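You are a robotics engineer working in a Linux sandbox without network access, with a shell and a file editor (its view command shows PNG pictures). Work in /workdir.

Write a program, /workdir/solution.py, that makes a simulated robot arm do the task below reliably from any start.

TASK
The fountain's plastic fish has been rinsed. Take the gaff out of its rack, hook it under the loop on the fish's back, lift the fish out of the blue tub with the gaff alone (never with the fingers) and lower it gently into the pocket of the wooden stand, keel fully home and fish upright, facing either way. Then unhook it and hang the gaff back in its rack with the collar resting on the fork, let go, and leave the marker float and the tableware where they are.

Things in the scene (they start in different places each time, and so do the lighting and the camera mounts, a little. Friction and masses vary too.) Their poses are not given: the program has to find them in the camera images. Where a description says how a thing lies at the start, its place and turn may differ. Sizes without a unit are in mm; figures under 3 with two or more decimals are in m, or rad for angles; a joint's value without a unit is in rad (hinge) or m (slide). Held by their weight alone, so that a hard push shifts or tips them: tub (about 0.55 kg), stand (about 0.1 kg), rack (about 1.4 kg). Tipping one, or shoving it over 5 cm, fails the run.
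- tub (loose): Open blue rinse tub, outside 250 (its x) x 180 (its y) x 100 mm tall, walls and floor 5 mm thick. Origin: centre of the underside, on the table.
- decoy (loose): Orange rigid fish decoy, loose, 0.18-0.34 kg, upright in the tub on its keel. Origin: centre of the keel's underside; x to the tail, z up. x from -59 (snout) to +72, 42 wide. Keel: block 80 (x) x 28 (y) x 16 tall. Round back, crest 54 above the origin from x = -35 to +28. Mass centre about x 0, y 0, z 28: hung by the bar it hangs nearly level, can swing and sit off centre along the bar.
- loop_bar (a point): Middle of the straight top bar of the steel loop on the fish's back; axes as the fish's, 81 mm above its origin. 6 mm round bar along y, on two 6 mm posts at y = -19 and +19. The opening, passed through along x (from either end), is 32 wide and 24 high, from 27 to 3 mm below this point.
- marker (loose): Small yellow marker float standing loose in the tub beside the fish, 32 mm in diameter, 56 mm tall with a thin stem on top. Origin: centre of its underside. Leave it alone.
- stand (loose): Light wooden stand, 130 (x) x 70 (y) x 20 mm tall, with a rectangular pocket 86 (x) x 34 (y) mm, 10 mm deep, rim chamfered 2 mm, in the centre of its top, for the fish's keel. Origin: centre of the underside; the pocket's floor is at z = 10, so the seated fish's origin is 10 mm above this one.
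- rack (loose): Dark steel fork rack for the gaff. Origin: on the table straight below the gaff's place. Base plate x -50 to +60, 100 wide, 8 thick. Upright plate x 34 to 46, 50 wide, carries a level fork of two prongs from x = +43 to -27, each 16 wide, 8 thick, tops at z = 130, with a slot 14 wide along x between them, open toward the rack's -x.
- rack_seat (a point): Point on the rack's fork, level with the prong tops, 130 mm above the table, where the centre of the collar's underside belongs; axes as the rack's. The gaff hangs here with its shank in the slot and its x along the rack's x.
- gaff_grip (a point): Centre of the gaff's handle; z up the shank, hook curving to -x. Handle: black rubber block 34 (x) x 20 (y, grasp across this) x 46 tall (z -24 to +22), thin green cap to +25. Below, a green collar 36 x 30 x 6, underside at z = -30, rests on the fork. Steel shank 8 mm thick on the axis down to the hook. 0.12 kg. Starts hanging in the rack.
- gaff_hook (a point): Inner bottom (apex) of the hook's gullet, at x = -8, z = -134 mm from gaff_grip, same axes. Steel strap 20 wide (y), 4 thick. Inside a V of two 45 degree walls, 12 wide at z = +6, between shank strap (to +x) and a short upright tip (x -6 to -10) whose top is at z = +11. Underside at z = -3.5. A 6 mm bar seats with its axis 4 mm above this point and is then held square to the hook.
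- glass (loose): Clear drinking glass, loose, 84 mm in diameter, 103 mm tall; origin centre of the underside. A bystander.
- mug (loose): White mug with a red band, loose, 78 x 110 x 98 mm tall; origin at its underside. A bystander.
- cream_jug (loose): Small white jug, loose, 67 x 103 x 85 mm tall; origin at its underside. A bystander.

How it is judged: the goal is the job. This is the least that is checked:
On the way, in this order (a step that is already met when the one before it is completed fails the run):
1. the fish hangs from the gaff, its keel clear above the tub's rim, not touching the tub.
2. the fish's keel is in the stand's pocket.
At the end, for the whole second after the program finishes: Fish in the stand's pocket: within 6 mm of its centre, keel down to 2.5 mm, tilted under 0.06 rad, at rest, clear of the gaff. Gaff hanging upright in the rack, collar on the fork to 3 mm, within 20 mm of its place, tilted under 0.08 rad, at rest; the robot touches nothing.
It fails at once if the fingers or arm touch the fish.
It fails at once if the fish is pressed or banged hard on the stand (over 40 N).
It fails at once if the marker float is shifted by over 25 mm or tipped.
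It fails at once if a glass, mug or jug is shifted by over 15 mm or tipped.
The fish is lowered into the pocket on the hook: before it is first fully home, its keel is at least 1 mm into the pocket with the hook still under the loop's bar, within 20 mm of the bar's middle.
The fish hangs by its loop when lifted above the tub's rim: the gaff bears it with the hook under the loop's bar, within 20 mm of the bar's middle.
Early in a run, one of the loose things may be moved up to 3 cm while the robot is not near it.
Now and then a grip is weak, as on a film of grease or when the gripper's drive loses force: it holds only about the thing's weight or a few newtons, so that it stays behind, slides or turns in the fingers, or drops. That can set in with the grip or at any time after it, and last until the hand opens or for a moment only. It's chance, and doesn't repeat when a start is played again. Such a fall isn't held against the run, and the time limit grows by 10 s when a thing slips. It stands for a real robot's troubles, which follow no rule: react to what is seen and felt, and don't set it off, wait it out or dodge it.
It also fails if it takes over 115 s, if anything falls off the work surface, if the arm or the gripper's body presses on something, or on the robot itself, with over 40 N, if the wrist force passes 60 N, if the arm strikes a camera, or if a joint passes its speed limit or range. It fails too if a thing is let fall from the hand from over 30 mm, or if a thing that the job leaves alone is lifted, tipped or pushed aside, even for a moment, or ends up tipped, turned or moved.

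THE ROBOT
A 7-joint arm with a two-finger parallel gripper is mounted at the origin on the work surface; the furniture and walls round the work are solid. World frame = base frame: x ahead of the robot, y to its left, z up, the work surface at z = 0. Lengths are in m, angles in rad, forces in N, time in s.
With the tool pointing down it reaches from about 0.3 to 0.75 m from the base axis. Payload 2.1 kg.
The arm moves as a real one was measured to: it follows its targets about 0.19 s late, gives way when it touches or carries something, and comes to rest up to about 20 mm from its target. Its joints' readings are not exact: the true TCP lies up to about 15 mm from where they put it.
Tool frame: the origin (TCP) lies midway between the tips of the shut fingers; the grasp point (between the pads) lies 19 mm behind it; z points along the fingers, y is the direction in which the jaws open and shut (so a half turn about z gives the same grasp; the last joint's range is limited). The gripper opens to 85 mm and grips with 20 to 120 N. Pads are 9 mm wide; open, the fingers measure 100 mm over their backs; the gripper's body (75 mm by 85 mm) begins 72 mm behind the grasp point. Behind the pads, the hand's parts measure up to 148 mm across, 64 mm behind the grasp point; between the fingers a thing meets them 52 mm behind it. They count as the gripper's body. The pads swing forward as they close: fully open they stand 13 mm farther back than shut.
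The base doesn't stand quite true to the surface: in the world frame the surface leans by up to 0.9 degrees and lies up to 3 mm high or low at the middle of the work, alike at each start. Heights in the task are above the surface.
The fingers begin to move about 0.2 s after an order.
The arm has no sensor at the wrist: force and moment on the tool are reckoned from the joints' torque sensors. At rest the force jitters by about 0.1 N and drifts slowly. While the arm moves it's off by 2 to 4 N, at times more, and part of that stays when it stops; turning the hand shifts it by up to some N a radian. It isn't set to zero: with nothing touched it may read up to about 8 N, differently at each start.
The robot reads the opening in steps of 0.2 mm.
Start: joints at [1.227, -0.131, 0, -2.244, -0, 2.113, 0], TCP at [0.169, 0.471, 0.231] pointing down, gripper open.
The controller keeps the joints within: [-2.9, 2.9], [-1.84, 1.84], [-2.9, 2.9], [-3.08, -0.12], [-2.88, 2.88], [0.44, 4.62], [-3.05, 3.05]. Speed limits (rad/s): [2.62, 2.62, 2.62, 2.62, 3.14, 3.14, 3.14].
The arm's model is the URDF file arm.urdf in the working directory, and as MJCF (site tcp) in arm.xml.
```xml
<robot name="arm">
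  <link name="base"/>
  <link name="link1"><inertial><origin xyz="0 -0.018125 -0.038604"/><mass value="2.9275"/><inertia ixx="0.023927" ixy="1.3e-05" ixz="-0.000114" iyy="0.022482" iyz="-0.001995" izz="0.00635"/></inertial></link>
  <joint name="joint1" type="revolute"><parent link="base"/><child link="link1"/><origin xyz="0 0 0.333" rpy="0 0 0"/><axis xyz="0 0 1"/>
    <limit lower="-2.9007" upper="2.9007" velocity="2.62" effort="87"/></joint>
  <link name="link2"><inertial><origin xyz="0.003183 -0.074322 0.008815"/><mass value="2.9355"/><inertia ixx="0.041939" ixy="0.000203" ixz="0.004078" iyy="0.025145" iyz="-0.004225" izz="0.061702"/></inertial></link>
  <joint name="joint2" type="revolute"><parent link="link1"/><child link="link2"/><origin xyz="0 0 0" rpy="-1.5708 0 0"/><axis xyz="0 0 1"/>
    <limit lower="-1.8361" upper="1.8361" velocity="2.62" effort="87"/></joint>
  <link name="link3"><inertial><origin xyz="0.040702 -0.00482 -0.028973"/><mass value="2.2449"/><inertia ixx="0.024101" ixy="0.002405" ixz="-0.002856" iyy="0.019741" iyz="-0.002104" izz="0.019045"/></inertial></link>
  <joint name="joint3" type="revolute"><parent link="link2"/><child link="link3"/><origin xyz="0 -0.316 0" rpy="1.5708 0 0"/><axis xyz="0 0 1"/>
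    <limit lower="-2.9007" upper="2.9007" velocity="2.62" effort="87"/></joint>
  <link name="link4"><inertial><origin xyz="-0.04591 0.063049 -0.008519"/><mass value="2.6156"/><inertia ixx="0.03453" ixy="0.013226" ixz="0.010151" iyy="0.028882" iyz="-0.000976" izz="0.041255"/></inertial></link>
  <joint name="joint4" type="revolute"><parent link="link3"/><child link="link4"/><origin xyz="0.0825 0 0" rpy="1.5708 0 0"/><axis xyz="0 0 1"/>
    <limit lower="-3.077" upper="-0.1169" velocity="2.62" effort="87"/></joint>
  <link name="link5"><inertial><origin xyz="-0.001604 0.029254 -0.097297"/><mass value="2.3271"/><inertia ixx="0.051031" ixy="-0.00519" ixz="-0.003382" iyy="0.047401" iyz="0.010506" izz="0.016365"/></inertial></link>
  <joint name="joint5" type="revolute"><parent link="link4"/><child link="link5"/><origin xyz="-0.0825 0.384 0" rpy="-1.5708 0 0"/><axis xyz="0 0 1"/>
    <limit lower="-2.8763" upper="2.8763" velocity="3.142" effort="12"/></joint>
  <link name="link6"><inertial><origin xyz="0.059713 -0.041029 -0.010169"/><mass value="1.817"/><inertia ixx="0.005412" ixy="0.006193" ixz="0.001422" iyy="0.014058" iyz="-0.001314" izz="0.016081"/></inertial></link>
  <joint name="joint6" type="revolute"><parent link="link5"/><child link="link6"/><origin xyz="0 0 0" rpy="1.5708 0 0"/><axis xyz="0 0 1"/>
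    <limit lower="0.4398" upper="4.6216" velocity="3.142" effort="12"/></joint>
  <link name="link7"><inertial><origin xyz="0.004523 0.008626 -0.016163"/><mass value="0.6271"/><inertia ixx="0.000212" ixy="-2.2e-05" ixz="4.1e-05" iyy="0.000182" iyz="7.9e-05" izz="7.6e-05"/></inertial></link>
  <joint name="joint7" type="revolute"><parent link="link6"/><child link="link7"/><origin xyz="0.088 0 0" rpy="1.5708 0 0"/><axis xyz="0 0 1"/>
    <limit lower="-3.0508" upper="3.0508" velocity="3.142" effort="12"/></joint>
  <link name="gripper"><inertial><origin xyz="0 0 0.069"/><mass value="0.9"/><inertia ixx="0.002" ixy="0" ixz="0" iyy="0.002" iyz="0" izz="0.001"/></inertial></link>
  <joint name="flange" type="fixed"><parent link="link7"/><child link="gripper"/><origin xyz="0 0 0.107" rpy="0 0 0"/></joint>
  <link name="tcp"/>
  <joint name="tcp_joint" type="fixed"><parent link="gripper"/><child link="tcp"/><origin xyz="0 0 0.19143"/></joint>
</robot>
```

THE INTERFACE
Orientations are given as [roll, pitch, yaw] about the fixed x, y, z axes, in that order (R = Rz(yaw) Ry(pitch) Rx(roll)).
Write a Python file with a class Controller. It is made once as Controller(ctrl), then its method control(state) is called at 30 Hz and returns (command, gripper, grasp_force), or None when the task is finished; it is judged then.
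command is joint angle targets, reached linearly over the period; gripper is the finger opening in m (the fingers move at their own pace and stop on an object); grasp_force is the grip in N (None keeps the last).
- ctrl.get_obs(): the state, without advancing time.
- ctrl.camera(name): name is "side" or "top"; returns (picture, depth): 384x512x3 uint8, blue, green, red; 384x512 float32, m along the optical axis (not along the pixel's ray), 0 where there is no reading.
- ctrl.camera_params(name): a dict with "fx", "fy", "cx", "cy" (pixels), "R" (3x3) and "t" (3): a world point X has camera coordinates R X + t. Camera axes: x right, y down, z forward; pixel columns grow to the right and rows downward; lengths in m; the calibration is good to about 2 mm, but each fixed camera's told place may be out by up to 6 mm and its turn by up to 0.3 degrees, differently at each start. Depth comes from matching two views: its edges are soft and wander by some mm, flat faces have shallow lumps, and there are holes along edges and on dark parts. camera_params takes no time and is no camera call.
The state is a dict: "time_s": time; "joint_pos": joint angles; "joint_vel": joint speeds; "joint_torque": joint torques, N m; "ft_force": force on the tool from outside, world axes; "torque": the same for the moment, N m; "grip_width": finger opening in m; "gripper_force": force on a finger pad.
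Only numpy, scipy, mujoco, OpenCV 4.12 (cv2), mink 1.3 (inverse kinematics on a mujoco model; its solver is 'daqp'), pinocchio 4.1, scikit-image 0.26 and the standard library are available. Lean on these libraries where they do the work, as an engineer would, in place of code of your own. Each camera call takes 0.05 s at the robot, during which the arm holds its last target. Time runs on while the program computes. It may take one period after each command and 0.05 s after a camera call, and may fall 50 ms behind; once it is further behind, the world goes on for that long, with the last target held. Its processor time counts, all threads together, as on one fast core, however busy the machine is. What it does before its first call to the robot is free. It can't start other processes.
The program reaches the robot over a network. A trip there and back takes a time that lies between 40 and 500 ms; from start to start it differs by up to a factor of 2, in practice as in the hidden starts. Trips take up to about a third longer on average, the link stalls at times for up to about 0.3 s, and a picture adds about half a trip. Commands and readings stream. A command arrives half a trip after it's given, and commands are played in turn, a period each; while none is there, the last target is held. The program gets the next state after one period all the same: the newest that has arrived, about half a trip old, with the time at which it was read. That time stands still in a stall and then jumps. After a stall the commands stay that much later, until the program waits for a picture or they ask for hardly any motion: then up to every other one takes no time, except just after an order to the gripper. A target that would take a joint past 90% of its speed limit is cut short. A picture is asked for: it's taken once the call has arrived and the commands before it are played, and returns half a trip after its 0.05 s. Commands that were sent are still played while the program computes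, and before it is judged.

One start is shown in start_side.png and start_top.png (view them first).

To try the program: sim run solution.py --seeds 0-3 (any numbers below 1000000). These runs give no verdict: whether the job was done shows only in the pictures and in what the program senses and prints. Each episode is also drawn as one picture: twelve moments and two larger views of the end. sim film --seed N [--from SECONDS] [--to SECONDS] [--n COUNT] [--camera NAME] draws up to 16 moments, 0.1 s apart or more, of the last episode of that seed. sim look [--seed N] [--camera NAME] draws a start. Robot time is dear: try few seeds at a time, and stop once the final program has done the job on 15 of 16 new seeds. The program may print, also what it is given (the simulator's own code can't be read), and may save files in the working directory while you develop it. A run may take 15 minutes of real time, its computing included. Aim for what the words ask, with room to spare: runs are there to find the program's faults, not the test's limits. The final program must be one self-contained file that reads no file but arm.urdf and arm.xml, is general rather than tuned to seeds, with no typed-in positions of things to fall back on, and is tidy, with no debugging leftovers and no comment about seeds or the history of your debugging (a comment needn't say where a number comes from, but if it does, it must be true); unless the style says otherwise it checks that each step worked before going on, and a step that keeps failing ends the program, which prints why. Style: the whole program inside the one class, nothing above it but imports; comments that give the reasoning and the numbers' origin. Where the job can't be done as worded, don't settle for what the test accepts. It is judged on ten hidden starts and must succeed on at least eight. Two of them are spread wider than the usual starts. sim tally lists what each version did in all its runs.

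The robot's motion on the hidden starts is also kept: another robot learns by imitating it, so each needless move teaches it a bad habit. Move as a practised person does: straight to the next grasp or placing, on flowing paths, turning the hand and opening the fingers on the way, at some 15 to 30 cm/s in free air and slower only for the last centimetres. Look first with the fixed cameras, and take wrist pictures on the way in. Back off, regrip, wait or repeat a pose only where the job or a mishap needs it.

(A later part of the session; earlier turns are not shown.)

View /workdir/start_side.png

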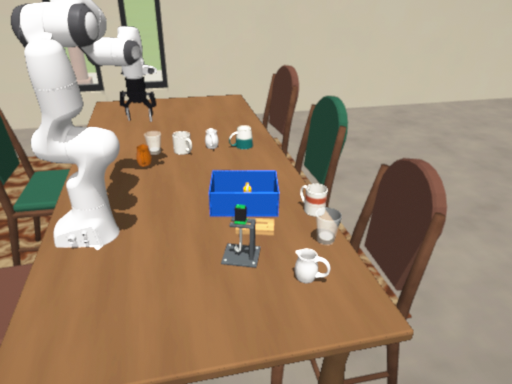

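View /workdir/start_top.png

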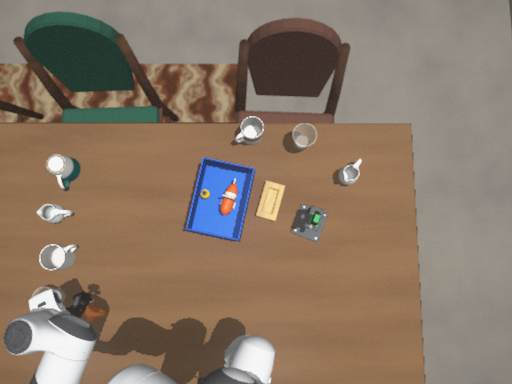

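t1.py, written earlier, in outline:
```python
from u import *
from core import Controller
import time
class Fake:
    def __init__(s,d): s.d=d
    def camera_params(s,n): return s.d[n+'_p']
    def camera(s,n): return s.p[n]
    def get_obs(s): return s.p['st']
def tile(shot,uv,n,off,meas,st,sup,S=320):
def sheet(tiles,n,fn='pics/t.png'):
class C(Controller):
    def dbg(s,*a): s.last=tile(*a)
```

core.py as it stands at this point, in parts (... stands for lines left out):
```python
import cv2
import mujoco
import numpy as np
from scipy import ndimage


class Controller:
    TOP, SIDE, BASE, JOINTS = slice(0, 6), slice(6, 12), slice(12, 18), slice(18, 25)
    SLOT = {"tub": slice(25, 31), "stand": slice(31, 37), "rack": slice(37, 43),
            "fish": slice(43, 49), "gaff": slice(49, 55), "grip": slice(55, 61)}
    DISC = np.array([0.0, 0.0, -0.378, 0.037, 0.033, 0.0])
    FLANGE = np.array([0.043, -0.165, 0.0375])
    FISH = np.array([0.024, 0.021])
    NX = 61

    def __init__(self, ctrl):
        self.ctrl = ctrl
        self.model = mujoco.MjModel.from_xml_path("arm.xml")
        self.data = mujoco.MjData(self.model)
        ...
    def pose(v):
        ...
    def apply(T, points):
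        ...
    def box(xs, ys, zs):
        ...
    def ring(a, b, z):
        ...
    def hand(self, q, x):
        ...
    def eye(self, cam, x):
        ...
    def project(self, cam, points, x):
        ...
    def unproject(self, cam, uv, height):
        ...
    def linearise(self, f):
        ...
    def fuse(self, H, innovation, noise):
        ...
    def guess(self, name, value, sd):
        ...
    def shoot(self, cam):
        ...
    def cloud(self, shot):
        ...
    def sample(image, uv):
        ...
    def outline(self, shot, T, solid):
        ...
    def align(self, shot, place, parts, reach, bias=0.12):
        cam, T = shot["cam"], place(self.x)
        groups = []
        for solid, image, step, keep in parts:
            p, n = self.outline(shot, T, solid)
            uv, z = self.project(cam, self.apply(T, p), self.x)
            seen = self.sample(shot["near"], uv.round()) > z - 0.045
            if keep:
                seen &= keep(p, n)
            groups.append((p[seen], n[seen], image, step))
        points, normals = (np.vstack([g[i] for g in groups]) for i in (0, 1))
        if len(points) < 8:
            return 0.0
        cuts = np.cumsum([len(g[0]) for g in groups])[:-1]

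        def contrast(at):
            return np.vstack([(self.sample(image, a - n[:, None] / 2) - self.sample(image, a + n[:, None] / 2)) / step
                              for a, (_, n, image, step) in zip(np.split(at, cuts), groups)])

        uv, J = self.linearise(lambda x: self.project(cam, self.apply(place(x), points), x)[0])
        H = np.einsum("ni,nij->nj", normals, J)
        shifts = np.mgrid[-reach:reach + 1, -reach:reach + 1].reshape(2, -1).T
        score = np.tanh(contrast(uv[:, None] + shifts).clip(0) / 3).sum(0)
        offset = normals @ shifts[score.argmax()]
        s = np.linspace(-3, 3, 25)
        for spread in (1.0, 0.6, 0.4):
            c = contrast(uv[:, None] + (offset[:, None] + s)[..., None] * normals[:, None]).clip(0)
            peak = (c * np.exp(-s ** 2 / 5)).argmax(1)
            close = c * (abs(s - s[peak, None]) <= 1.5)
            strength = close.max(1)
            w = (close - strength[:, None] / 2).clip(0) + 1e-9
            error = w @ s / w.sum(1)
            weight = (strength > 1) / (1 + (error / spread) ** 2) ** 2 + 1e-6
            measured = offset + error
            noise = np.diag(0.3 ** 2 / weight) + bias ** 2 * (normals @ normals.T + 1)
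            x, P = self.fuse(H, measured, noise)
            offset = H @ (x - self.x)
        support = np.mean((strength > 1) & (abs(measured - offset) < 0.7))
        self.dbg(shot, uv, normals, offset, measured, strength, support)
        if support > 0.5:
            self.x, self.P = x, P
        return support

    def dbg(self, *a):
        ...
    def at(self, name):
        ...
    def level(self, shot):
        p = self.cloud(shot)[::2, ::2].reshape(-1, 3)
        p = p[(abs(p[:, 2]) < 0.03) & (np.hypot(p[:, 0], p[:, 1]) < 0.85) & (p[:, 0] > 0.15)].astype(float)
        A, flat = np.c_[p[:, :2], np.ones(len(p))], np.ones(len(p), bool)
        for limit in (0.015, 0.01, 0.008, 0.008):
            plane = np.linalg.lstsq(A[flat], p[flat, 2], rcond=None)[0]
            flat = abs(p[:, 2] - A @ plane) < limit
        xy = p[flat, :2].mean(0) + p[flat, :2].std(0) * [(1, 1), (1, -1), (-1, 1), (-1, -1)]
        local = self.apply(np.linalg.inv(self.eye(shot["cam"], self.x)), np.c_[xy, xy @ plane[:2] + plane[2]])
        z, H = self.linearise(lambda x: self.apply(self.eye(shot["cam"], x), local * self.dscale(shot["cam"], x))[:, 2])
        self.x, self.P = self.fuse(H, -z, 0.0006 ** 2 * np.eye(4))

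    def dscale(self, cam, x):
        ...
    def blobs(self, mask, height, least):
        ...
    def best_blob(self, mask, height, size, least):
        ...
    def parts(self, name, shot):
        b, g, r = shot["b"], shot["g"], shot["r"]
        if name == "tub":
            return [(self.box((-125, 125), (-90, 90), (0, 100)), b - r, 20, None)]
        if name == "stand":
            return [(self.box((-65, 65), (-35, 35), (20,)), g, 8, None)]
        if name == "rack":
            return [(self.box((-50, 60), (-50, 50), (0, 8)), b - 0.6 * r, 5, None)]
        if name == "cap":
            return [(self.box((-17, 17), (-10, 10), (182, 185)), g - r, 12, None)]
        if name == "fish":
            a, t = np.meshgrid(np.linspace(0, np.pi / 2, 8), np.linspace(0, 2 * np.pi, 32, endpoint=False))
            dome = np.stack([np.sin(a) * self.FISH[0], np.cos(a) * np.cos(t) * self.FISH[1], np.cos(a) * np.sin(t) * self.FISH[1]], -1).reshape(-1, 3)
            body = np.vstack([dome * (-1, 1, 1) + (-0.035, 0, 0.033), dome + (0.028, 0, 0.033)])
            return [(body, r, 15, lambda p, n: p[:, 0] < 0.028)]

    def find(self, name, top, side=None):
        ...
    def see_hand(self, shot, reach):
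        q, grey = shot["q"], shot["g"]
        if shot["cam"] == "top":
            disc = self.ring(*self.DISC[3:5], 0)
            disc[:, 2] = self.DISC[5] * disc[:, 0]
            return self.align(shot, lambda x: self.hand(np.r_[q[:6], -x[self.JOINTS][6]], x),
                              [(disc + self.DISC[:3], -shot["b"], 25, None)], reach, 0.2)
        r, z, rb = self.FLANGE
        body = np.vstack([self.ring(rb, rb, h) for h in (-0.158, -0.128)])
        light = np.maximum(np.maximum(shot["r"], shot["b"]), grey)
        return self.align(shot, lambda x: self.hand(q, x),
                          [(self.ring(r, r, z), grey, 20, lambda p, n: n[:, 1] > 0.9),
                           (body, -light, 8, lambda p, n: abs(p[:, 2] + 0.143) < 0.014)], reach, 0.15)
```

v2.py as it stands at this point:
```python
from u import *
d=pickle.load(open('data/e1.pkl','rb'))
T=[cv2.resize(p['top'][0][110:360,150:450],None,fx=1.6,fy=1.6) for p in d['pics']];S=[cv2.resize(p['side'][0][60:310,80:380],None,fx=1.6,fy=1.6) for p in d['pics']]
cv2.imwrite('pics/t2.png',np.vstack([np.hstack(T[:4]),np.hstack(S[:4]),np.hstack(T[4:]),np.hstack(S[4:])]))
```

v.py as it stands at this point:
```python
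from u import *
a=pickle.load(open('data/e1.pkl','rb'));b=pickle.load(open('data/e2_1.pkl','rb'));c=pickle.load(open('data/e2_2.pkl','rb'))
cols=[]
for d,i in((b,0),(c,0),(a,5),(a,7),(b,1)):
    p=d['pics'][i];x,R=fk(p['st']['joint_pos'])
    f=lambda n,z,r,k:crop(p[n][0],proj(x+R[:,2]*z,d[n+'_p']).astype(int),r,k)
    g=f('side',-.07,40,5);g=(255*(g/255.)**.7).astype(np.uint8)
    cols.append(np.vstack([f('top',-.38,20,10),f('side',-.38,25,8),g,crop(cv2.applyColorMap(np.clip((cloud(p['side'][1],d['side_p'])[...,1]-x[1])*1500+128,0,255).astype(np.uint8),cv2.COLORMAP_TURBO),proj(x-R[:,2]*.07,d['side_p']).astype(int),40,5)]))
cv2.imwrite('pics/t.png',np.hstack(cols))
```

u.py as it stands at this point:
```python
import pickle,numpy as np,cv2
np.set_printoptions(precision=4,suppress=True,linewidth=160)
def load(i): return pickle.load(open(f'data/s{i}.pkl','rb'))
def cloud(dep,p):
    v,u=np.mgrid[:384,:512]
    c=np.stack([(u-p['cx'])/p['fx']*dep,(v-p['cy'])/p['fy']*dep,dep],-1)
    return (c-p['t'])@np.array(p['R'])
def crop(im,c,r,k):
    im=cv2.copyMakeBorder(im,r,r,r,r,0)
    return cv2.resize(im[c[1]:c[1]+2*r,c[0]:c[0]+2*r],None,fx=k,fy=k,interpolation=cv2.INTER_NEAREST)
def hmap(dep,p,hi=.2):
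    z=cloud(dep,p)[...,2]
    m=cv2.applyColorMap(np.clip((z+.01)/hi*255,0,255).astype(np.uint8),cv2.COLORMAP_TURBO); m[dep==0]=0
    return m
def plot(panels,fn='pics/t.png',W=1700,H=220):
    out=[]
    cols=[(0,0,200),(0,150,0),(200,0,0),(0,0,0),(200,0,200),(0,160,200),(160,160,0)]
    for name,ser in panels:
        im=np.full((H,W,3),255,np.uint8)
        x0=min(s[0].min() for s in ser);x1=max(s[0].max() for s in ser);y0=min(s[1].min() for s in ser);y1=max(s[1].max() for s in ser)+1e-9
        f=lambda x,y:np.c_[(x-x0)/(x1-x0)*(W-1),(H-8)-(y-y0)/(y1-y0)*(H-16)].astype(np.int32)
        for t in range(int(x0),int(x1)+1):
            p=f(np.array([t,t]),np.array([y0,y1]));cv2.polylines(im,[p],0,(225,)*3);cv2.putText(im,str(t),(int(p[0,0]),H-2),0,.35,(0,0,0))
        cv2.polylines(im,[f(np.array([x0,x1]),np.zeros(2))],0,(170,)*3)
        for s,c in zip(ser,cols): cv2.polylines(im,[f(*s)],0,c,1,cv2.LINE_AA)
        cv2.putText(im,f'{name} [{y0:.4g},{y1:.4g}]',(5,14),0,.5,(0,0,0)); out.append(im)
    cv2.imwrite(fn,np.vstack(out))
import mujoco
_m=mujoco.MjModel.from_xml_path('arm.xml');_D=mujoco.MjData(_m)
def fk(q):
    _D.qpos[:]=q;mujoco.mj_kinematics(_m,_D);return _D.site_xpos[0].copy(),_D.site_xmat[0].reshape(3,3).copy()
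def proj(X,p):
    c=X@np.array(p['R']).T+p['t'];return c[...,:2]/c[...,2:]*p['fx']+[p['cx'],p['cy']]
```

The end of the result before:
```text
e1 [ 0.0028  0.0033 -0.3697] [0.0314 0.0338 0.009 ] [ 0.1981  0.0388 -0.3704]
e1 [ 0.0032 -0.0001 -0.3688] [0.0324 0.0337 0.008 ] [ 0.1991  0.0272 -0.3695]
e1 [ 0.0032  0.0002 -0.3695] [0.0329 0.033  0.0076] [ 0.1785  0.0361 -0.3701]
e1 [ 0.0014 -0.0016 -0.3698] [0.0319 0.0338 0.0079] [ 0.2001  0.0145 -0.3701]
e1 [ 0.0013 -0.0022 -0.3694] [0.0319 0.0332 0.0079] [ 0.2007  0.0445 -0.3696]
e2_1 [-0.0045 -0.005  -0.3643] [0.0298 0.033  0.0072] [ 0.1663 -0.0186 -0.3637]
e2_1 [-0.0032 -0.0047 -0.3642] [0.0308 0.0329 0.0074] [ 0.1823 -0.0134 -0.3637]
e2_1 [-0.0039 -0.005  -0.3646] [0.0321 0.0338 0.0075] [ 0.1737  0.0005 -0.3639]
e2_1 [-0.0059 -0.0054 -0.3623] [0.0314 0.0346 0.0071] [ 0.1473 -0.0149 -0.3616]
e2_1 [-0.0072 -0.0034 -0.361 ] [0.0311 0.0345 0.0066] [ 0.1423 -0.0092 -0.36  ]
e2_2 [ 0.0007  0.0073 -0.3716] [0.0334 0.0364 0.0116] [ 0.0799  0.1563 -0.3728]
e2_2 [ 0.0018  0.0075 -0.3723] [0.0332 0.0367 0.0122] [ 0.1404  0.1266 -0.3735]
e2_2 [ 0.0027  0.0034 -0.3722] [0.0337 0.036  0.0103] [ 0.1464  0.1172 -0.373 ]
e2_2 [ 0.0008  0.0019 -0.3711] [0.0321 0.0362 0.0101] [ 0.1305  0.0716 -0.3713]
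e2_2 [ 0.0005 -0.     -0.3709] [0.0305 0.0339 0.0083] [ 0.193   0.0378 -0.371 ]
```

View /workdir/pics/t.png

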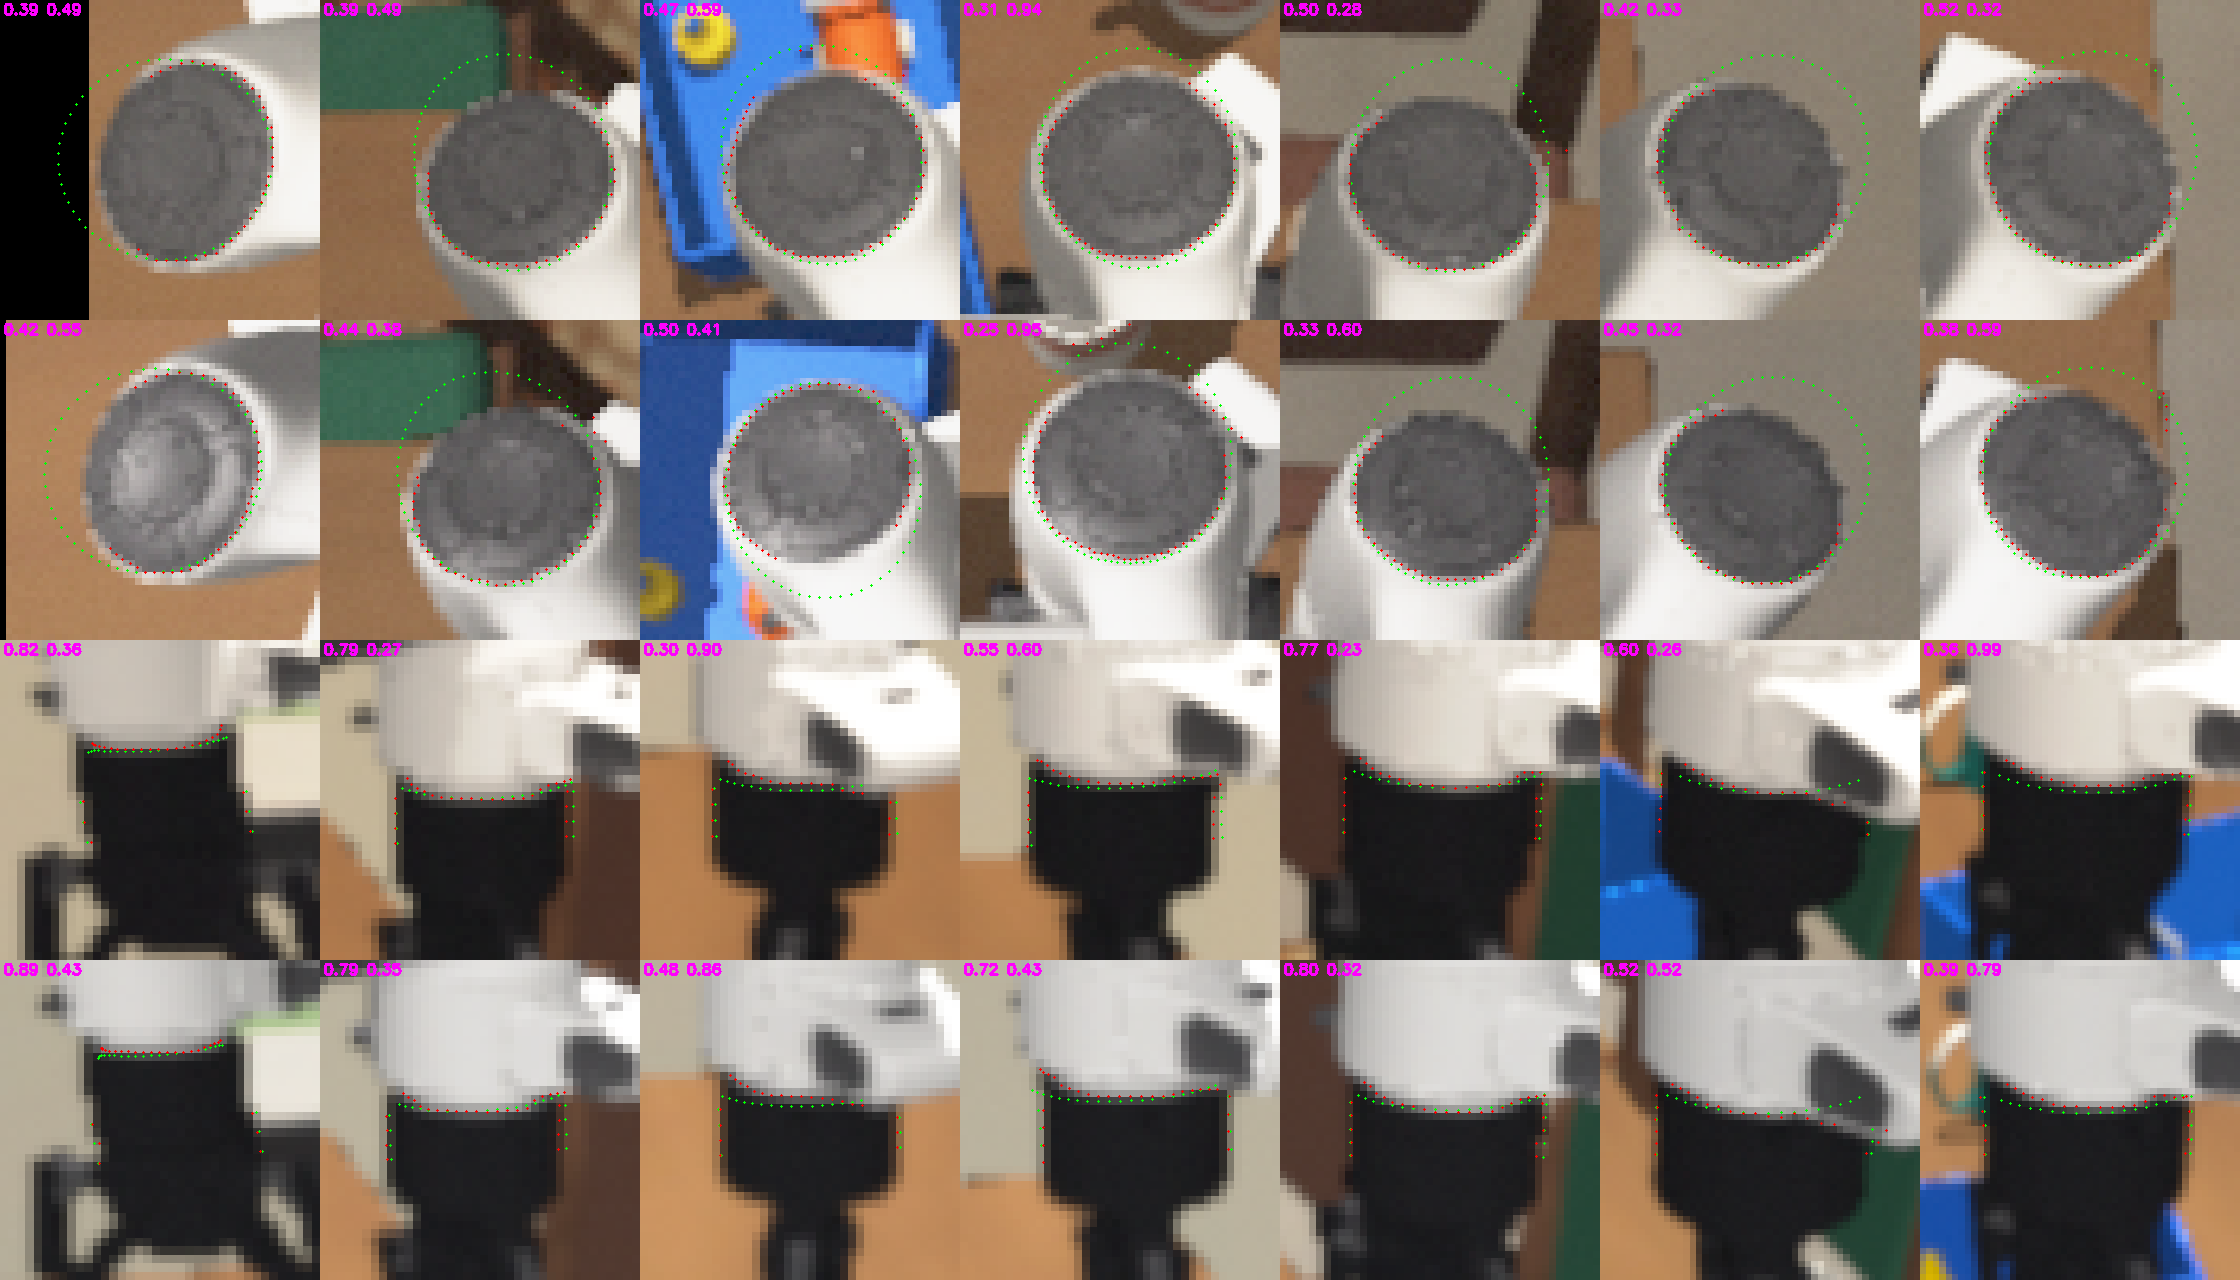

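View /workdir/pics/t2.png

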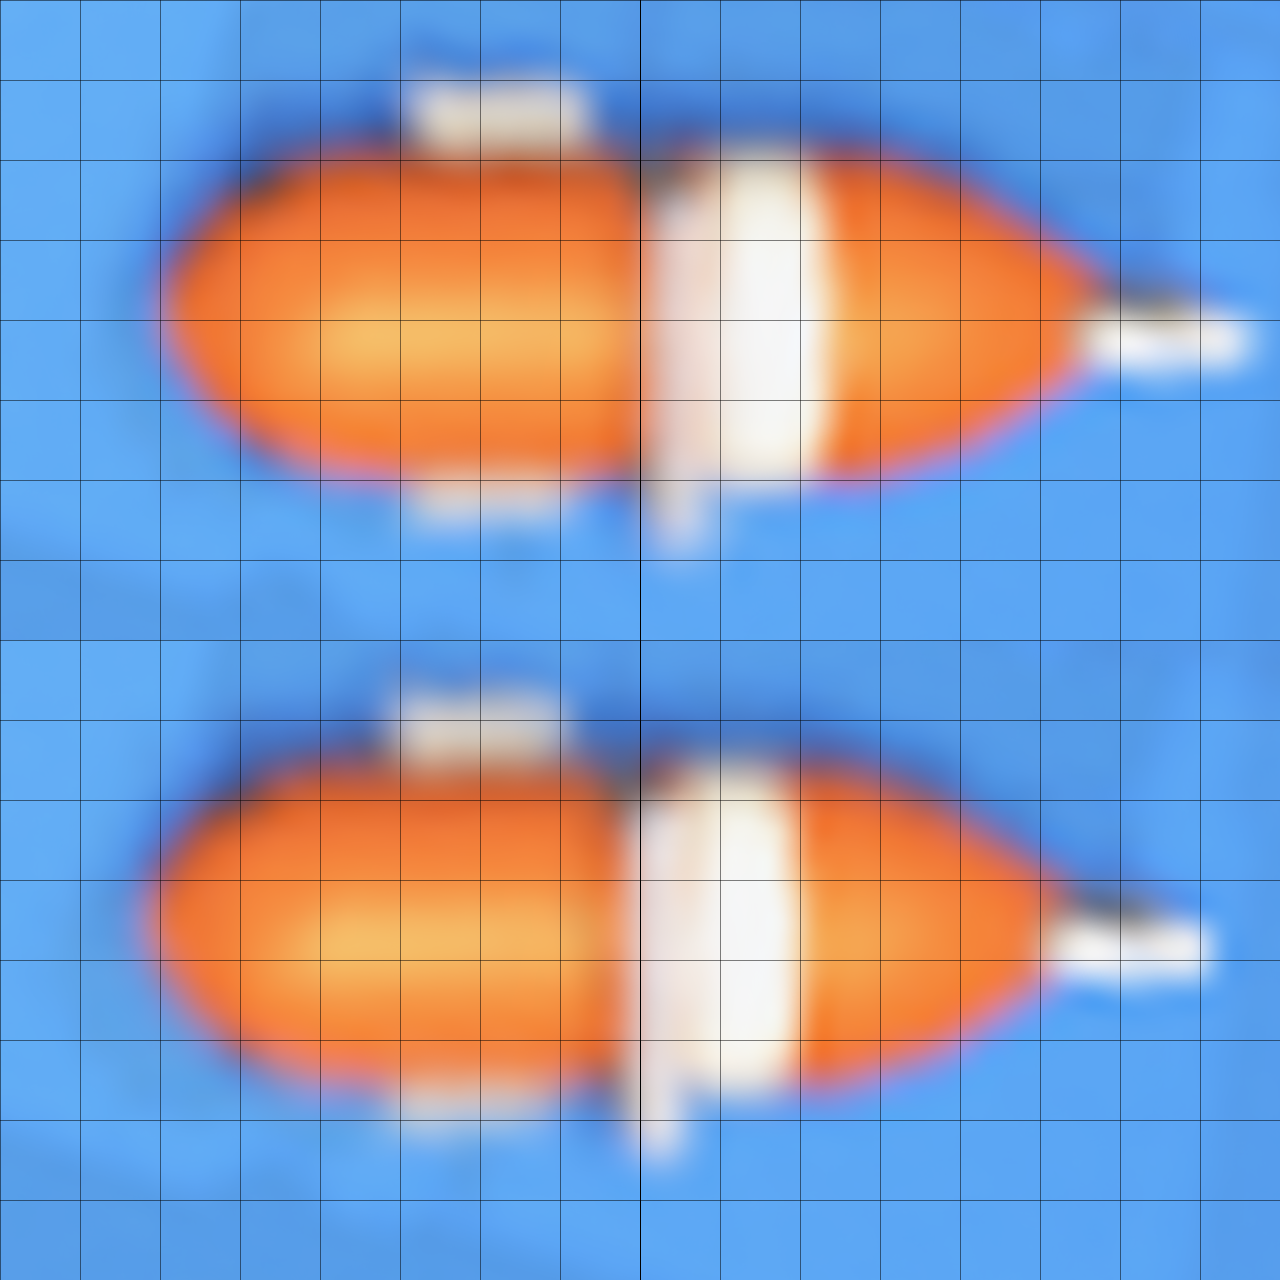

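```bash
cd /workdir; python - <<'E'
s=open('core.py').read()
a=s.index('            a, t = np.meshgrid');b=s.index('    def find')
s=s[:a]+'''            body = np.vstack([self.ring(k, k, x)[::2, ::-1] for x, k in self.FISH]) + (0, 0, 0.033)
            return [(body, r, 15, lambda p, n: (abs(p[:, 0] + 0.011) > 0.021) & (p[:, 0] < 0.053))]

'''+s[b:]
s=s.replace('np.array([0.024, 0.021])','np.array([(-59, 3), (-56, 8.5), (-50, 14), (-43, 18.7), (-35, 21), (28, 21), (40, 17), (50, 11.5), (57, 6.5)]) / 1000')
s=s.replace('[0.0, 0.0, -0.378, 0.037, 0.033, 0.0]','[0.0, 0.0, -0.369, 0.032, 0.033, 0.19]')
s=s.replace('(-0.158, -0.128)','(-0.165, -0.138)').replace('abs(p[:, 2] + 0.143) < 0.014','abs(p[:, 2] + 0.1515) < 0.013').replace('[0.043, -0.165, 0.0375]','[0.04, -0.168, 0.037]').replace('lambda p, n: n[:, 1] > 0.9','lambda p, n: (n[:, 1] > 0.97) & (p[:, 0] + p[:, 1] < 0.035)')
s=s.replace("self.dbg(shot,","self.rec = (cam, place, points, normals, (uv * normals).sum(1) + measured, strength, [len(g[0]) for g in groups])\n        self.dbg(shot,")
s=s.replace("        z, H = self.linearise(lambda x: self.apply(self.eye","        self.local = local\n        z, H = self.linearise(lambda x: self.apply(self.eye")
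open('core.py','w').write(s)
E
cat > ba.py <<'E'
from t1 import *
import glob,sys
runs=[]
for fn in ['data/e1.pkl','data/e2_1.pkl','data/e2_2.pkl']+[f'data/s{i}.pkl' for i in range(3,8)]:
    d=pickle.load(open(fn,'rb'))
    if 'e1' in fn: z=load(0);d['pics']=[dict(top=z['top'][0],side=z['side'][0],st=z['st'])]+d['pics'][:7]
    if 'pics' not in d: d['pics']=[dict(top=d['top'][0],side=d['side'][0],st=d['st'])]
    f=Fake(d);f.p=d['pics'][0];c=C(f);P0=np.diag(c.P).copy();rec=[];lv=[]
    top,side=c.shoot('top'),c.shoot('side')
    for s in(top,side): c.level(s);lv.append((s['cam'],c.local))
    for n in('tub','stand','rack','fish'):
        c.find(n,top,side);rec.append((n,)+c.rec)
        if n!='fish': c.align(side,c.at(n),c.parts(n,side)+(c.parts('cap',side) if n=='rack' else []),6 if n=='tub' else 3,.4);rec.append((n,)+c.rec)
    for p in d['pics']:
        f.p=p
        for n in('top','side'):
            c.P[18:25,18:25]+=np.eye(7)*.003**2
            if c.see_hand(c.shoot(n),9)>.5: rec.append(('hand',)+c.rec)
            tiles.append(c.last)
    for k in range(25,49,6): P0[[k,k+1,k+5]]=100
    x0=c.x.copy();x0[:25]=0
    runs.append((c,rec,lv,x0,P0**.5))
sheet(tiles[:35],7)
names=['f_top','f_side','d_top','d_side','k_top','k_side','dx','dy','dz','da','db','dsl','fr','fz','capz','sag']
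sd=np.array([.003,.003,.003,.003,.01,.01,.003,.0003,.005,.05,.05,.05,.1,.005,.001,1e-3])
for a in sys.argv[1:]: sd[names.index(a)]=1e-8
groups=sorted({(r[0],r[1],i) for R in runs for r in R[1] for i in range(len(r[7]))});sd=np.r_[sd,[1e-6 if g[0]=='hand' and g[2]==0 else 1 for g in groups]]
def res(run,x,g,split=False):
    c,rec,lv,x0,s0=run;out=[]
    for n,cam,place,pts,nr,me,st,ln in rec:
        i=int(cam=='side');p=pts.copy();gi=np.repeat(np.arange(len(ln)),ln)
        if n=='hand' and not i: p[:,2]+=g[11]*p[:,0];p[:,:2]*=1+g[9:11];p+=g[6:9]
        if n=='hand' and i: p[gi==0,:2]*=1+g[12];p[gi==0,2]+=g[13]
        if n=='rack': p[gi==1,2]+=g[14]
        W=c.apply(place(x),p)
        if n=='hand': W[:,2]+=g[15]*(np.hypot(W[:,0],W[:,1])-.55)*10
        uv=c.project(cam,W,x)[0];k=c.lens[cam];e=uv-(k['cx'],k['cy']);uv=uv+e*(g[i]+g[4+i]*(e**2).sum(1,keepdims=True)/k['fx']**2)
        r=((uv*nr).sum(1)-me+g[[len(names)+groups.index((n,cam,j)) for j in gi]]);ok=st>(2 if n=='hand' and not i else 1)
        out.append((n,cam,r[ok],nr[ok]) if split else r[ok]/.4)
    if split: return out
    return np.concatenate(out),np.concatenate([c.apply(c.eye(cam,x),l*(1+g[2+(cam=='side')]))[:,2]/.0006 for cam,l in lv]+[(x-x0)/s0])
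g=np.zeros(len(sd));X=[r[0].x.copy() for r in runs]
for it in range(6):
    A=np.diag(1/sd**2);b=-g/sd**2;st=[];cost=0
    for run,x in zip(runs,X):
        e,o=res(run,x,g);w=np.r_[1/np.sqrt(1+e**2),np.ones(len(o))];r0=np.r_[e,o];v=np.r_[x,g];cost+=np.log(1+e**2).sum()+o@o
        J=np.stack([(np.concatenate(res(run,(v+d)[:61],(v+d)[61:]))-r0)/1e-6 for d in np.eye(len(v))*1e-6],1)*w[:,None]
        H=J.T@J;y=-J.T@(r0*w);S=np.linalg.solve(H[:61,:61],np.c_[H[:61,61:],y[:61]]);A+=H[61:,61:]-H[61:,:61]@S[:,:-1];b+=y[61:]-H[61:,:61]@S[:,-1];st.append(S)
    dg=np.linalg.solve(A,b);g+=dg
    for x,S in zip(X,st): x+=S[:,-1]-S[:,:-1]@dg
print(cost)
for n,v,s in zip(names+groups,g,np.diag(np.linalg.inv(A))**.5): print(n,'%.4f +- %.4f'%(v,s))
for run,x in zip(runs,X):
    print(x[14:25]*1e3)
    if len(run[1])>12: print(' '.join('%s/%s %.2f(%.2f,%.2f)'%(n[0],cam[0],np.median(abs(r)),*np.linalg.lstsq(nr[abs(r)<.8],r[abs(r)<.8],rcond=None)[0]) for n,cam,r,nr in res(run,x,g,1)))
E
OMP_NUM_THREADS=1 python ba.py
```

View /workdir/pics/t.png

```text
1158.3823730022298
f_top 0.0025 +- 0.0011
f_side -0.0003 +- 0.0011
d_top -0.0001 +- 0.0009
d_side 0.0023 +- 0.0008
k_top -0.0010 +- 0.0017
k_side -0.0018 +- 0.0049
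dx 0.0019 +- 0.0007
dy 0.0003 +- 0.0003
dz 0.0049 +- 0.0017
da 0.0493 +- 0.0057
db 0.0122 +- 0.0018
dsl 0.0397 +- 0.0177
fr -0.2592 +- 0.0363
fz -0.0185 +- 0.0015
capz -0.0006 +- 0.0002
sag -0.0008 +- 0.0002
('fish', 'top', 0) -0.0841 +- 0.0392
('hand', 'side', 0) -0.0000 +- 0.0000
('hand', 'side', 1) -0.0423 +- 0.0356
('hand', 'top', 0) 0.0000 +- 0.0000
('rack', 'side', 0) -0.4061 +- 0.0257
('rack', 'side', 1) -0.8020 +- 0.0436
('rack', 'top', 0) -0.1740 +- 0.0286
('rack', 'top', 1) -0.5975 +- 0.0449
('stand', 'side', 0) 0.3516 +- 0.0244
('stand', 'top', 0) 0.2330 +- 0.0234
('tub', 'side', 0) 0.0483 +- 0.0299
('tub', 'top', 0) -0.0744 +- 0.0366
[11.0256  7.6699 11.9465 -0.      0.6585  3.3467 -1.8885 -5.9415  5.6732  2.043  -0.1164]
t/t 0.08(0.01,-0.01) t/s 0.17(-0.01,-0.01) s/t 0.08(0.04,0.00) s/s 0.09(-0.05,-0.10) r/t 0.10(-0.07,-0.01) r/s 0.19(-0.04,0.06) f/t 0.07(0.00,-0.00) h/t 0.08(0.01,0.02) h/s 0.12(0.38,0.06) h/t 0.09(-0.03,-0.02) h/s 0.11(-0.19,-0.03) h/t 0.10(-0.07,0.02) h/s 0.12(0.18,-0.04) h/t 0.12(-0.06,-0.06) h/s 0.12(-0.27,-0.02) h/t 0.12(-0.11,-0.07) h/s 0.09(-0.03,-0.01) h/t 0.11(0.07,0.13) h/s 0.09(0.04,0.06) h/t 0.10(0.17,0.03) h/s 0.07(0.11,0.09) h/t 0.10(0.04,0.02) h/s 0.08(0.15,-0.03)
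[ 9.6641  7.8961 12.3853 -0.     -1.7103  1.8788  2.0559 -1.2737  5.5343 -9.8957 -0.2165]
t/t 0.12(-0.00,0.00) t/s 0.08(-0.11,0.00) s/t 0.08(0.01,-0.02) s/s 0.09(-0.03,-0.01) r/t 0.11(-0.05,0.05) r/s 0.12(-0.06,0.03) f/t 0.08(0.01,0.00) h/t 0.08(0.06,0.05) h/s 0.06(0.00,0.01) h/t 0.09(-0.03,0.06) h/s 0.09(-0.22,-0.03) h/t 0.24(0.12,0.02) h/s 0.14(0.14,-0.20) h/t 0.16(-0.08,-0.26) h/s 0.18(0.14,-0.11) h/t 0.15(0.10,0.14) h/s 0.09(0.07,0.02) h/t 0.15(-0.19,0.12) h/s 0.11(-0.08,0.00) h/t 0.09(0.02,-0.01) h/s 0.13(-0.01,0.01) h/t 0.11(-0.08,0.05) h/s 0.07(-0.11,-0.10) h/t 0.20(0.09,-0.00) h/s 0.09(-0.03,-0.15)
[ 9.3067  5.2975 15.9606  0.      2.4381 -3.3107 -1.537  -3.1112  0.4761 -6.9941  0.316 ]
t/t 0.18(-0.01,0.04) t/s 0.14(0.00,0.01) s/t 0.10(0.03,-0.05) s/s 0.11(-0.21,-0.01) r/t 0.06(0.01,-0.00) r/s 0.17(-0.13,0.05) f/t 0.08(0.00,0.00) h/t 0.12(0.03,0.02) h/s 0.07(-0.08,-0.02) h/t 0.14(-0.06,-0.09) h/s 0.15(0.30,0.09) h/t 0.17(0.01,0.04) h/s 0.08(0.16,0.03) h/t 0.18(-0.02,-0.11) h/s 0.23(-0.38,0.09) h/s 0.15(0.06,-0.08) h/s 0.14(0.13,-0.10) h/t 0.21(0.17,0.19) h/s 0.11(0.10,0.05) h/t 0.14(-0.00,-0.02) h/s 0.14(0.05,0.11) h/t 0.14(-0.09,0.08) h/s 0.07(0.06,0.09)
[10.1152  9.7528 12.5291  0.     -0.3657  5.8852 -1.3386 -2.6379  7.0414 -4.4727 -0.0145]
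[ 9.6466  7.0017 10.4801 -0.      0.2388  0.82   -0.633  -6.2586  6.2901 -1.338   0.0166]
[ 8.921   6.5271 13.9434  0.     -0.9417 -0.6831 -2.0539 -3.3594  7.4558 -2.1381 -0.0002]
[ 9.5728  9.5129 15.9457  0.      1.326   5.8881  0.6563 -2.2969  5.275  -4.1419  0.0129]
[12.3894  7.1961 15.3124 -0.      3.9129  4.3411  3.6928 -2.4634  2.5973 -3.1718 -0.0121]
```

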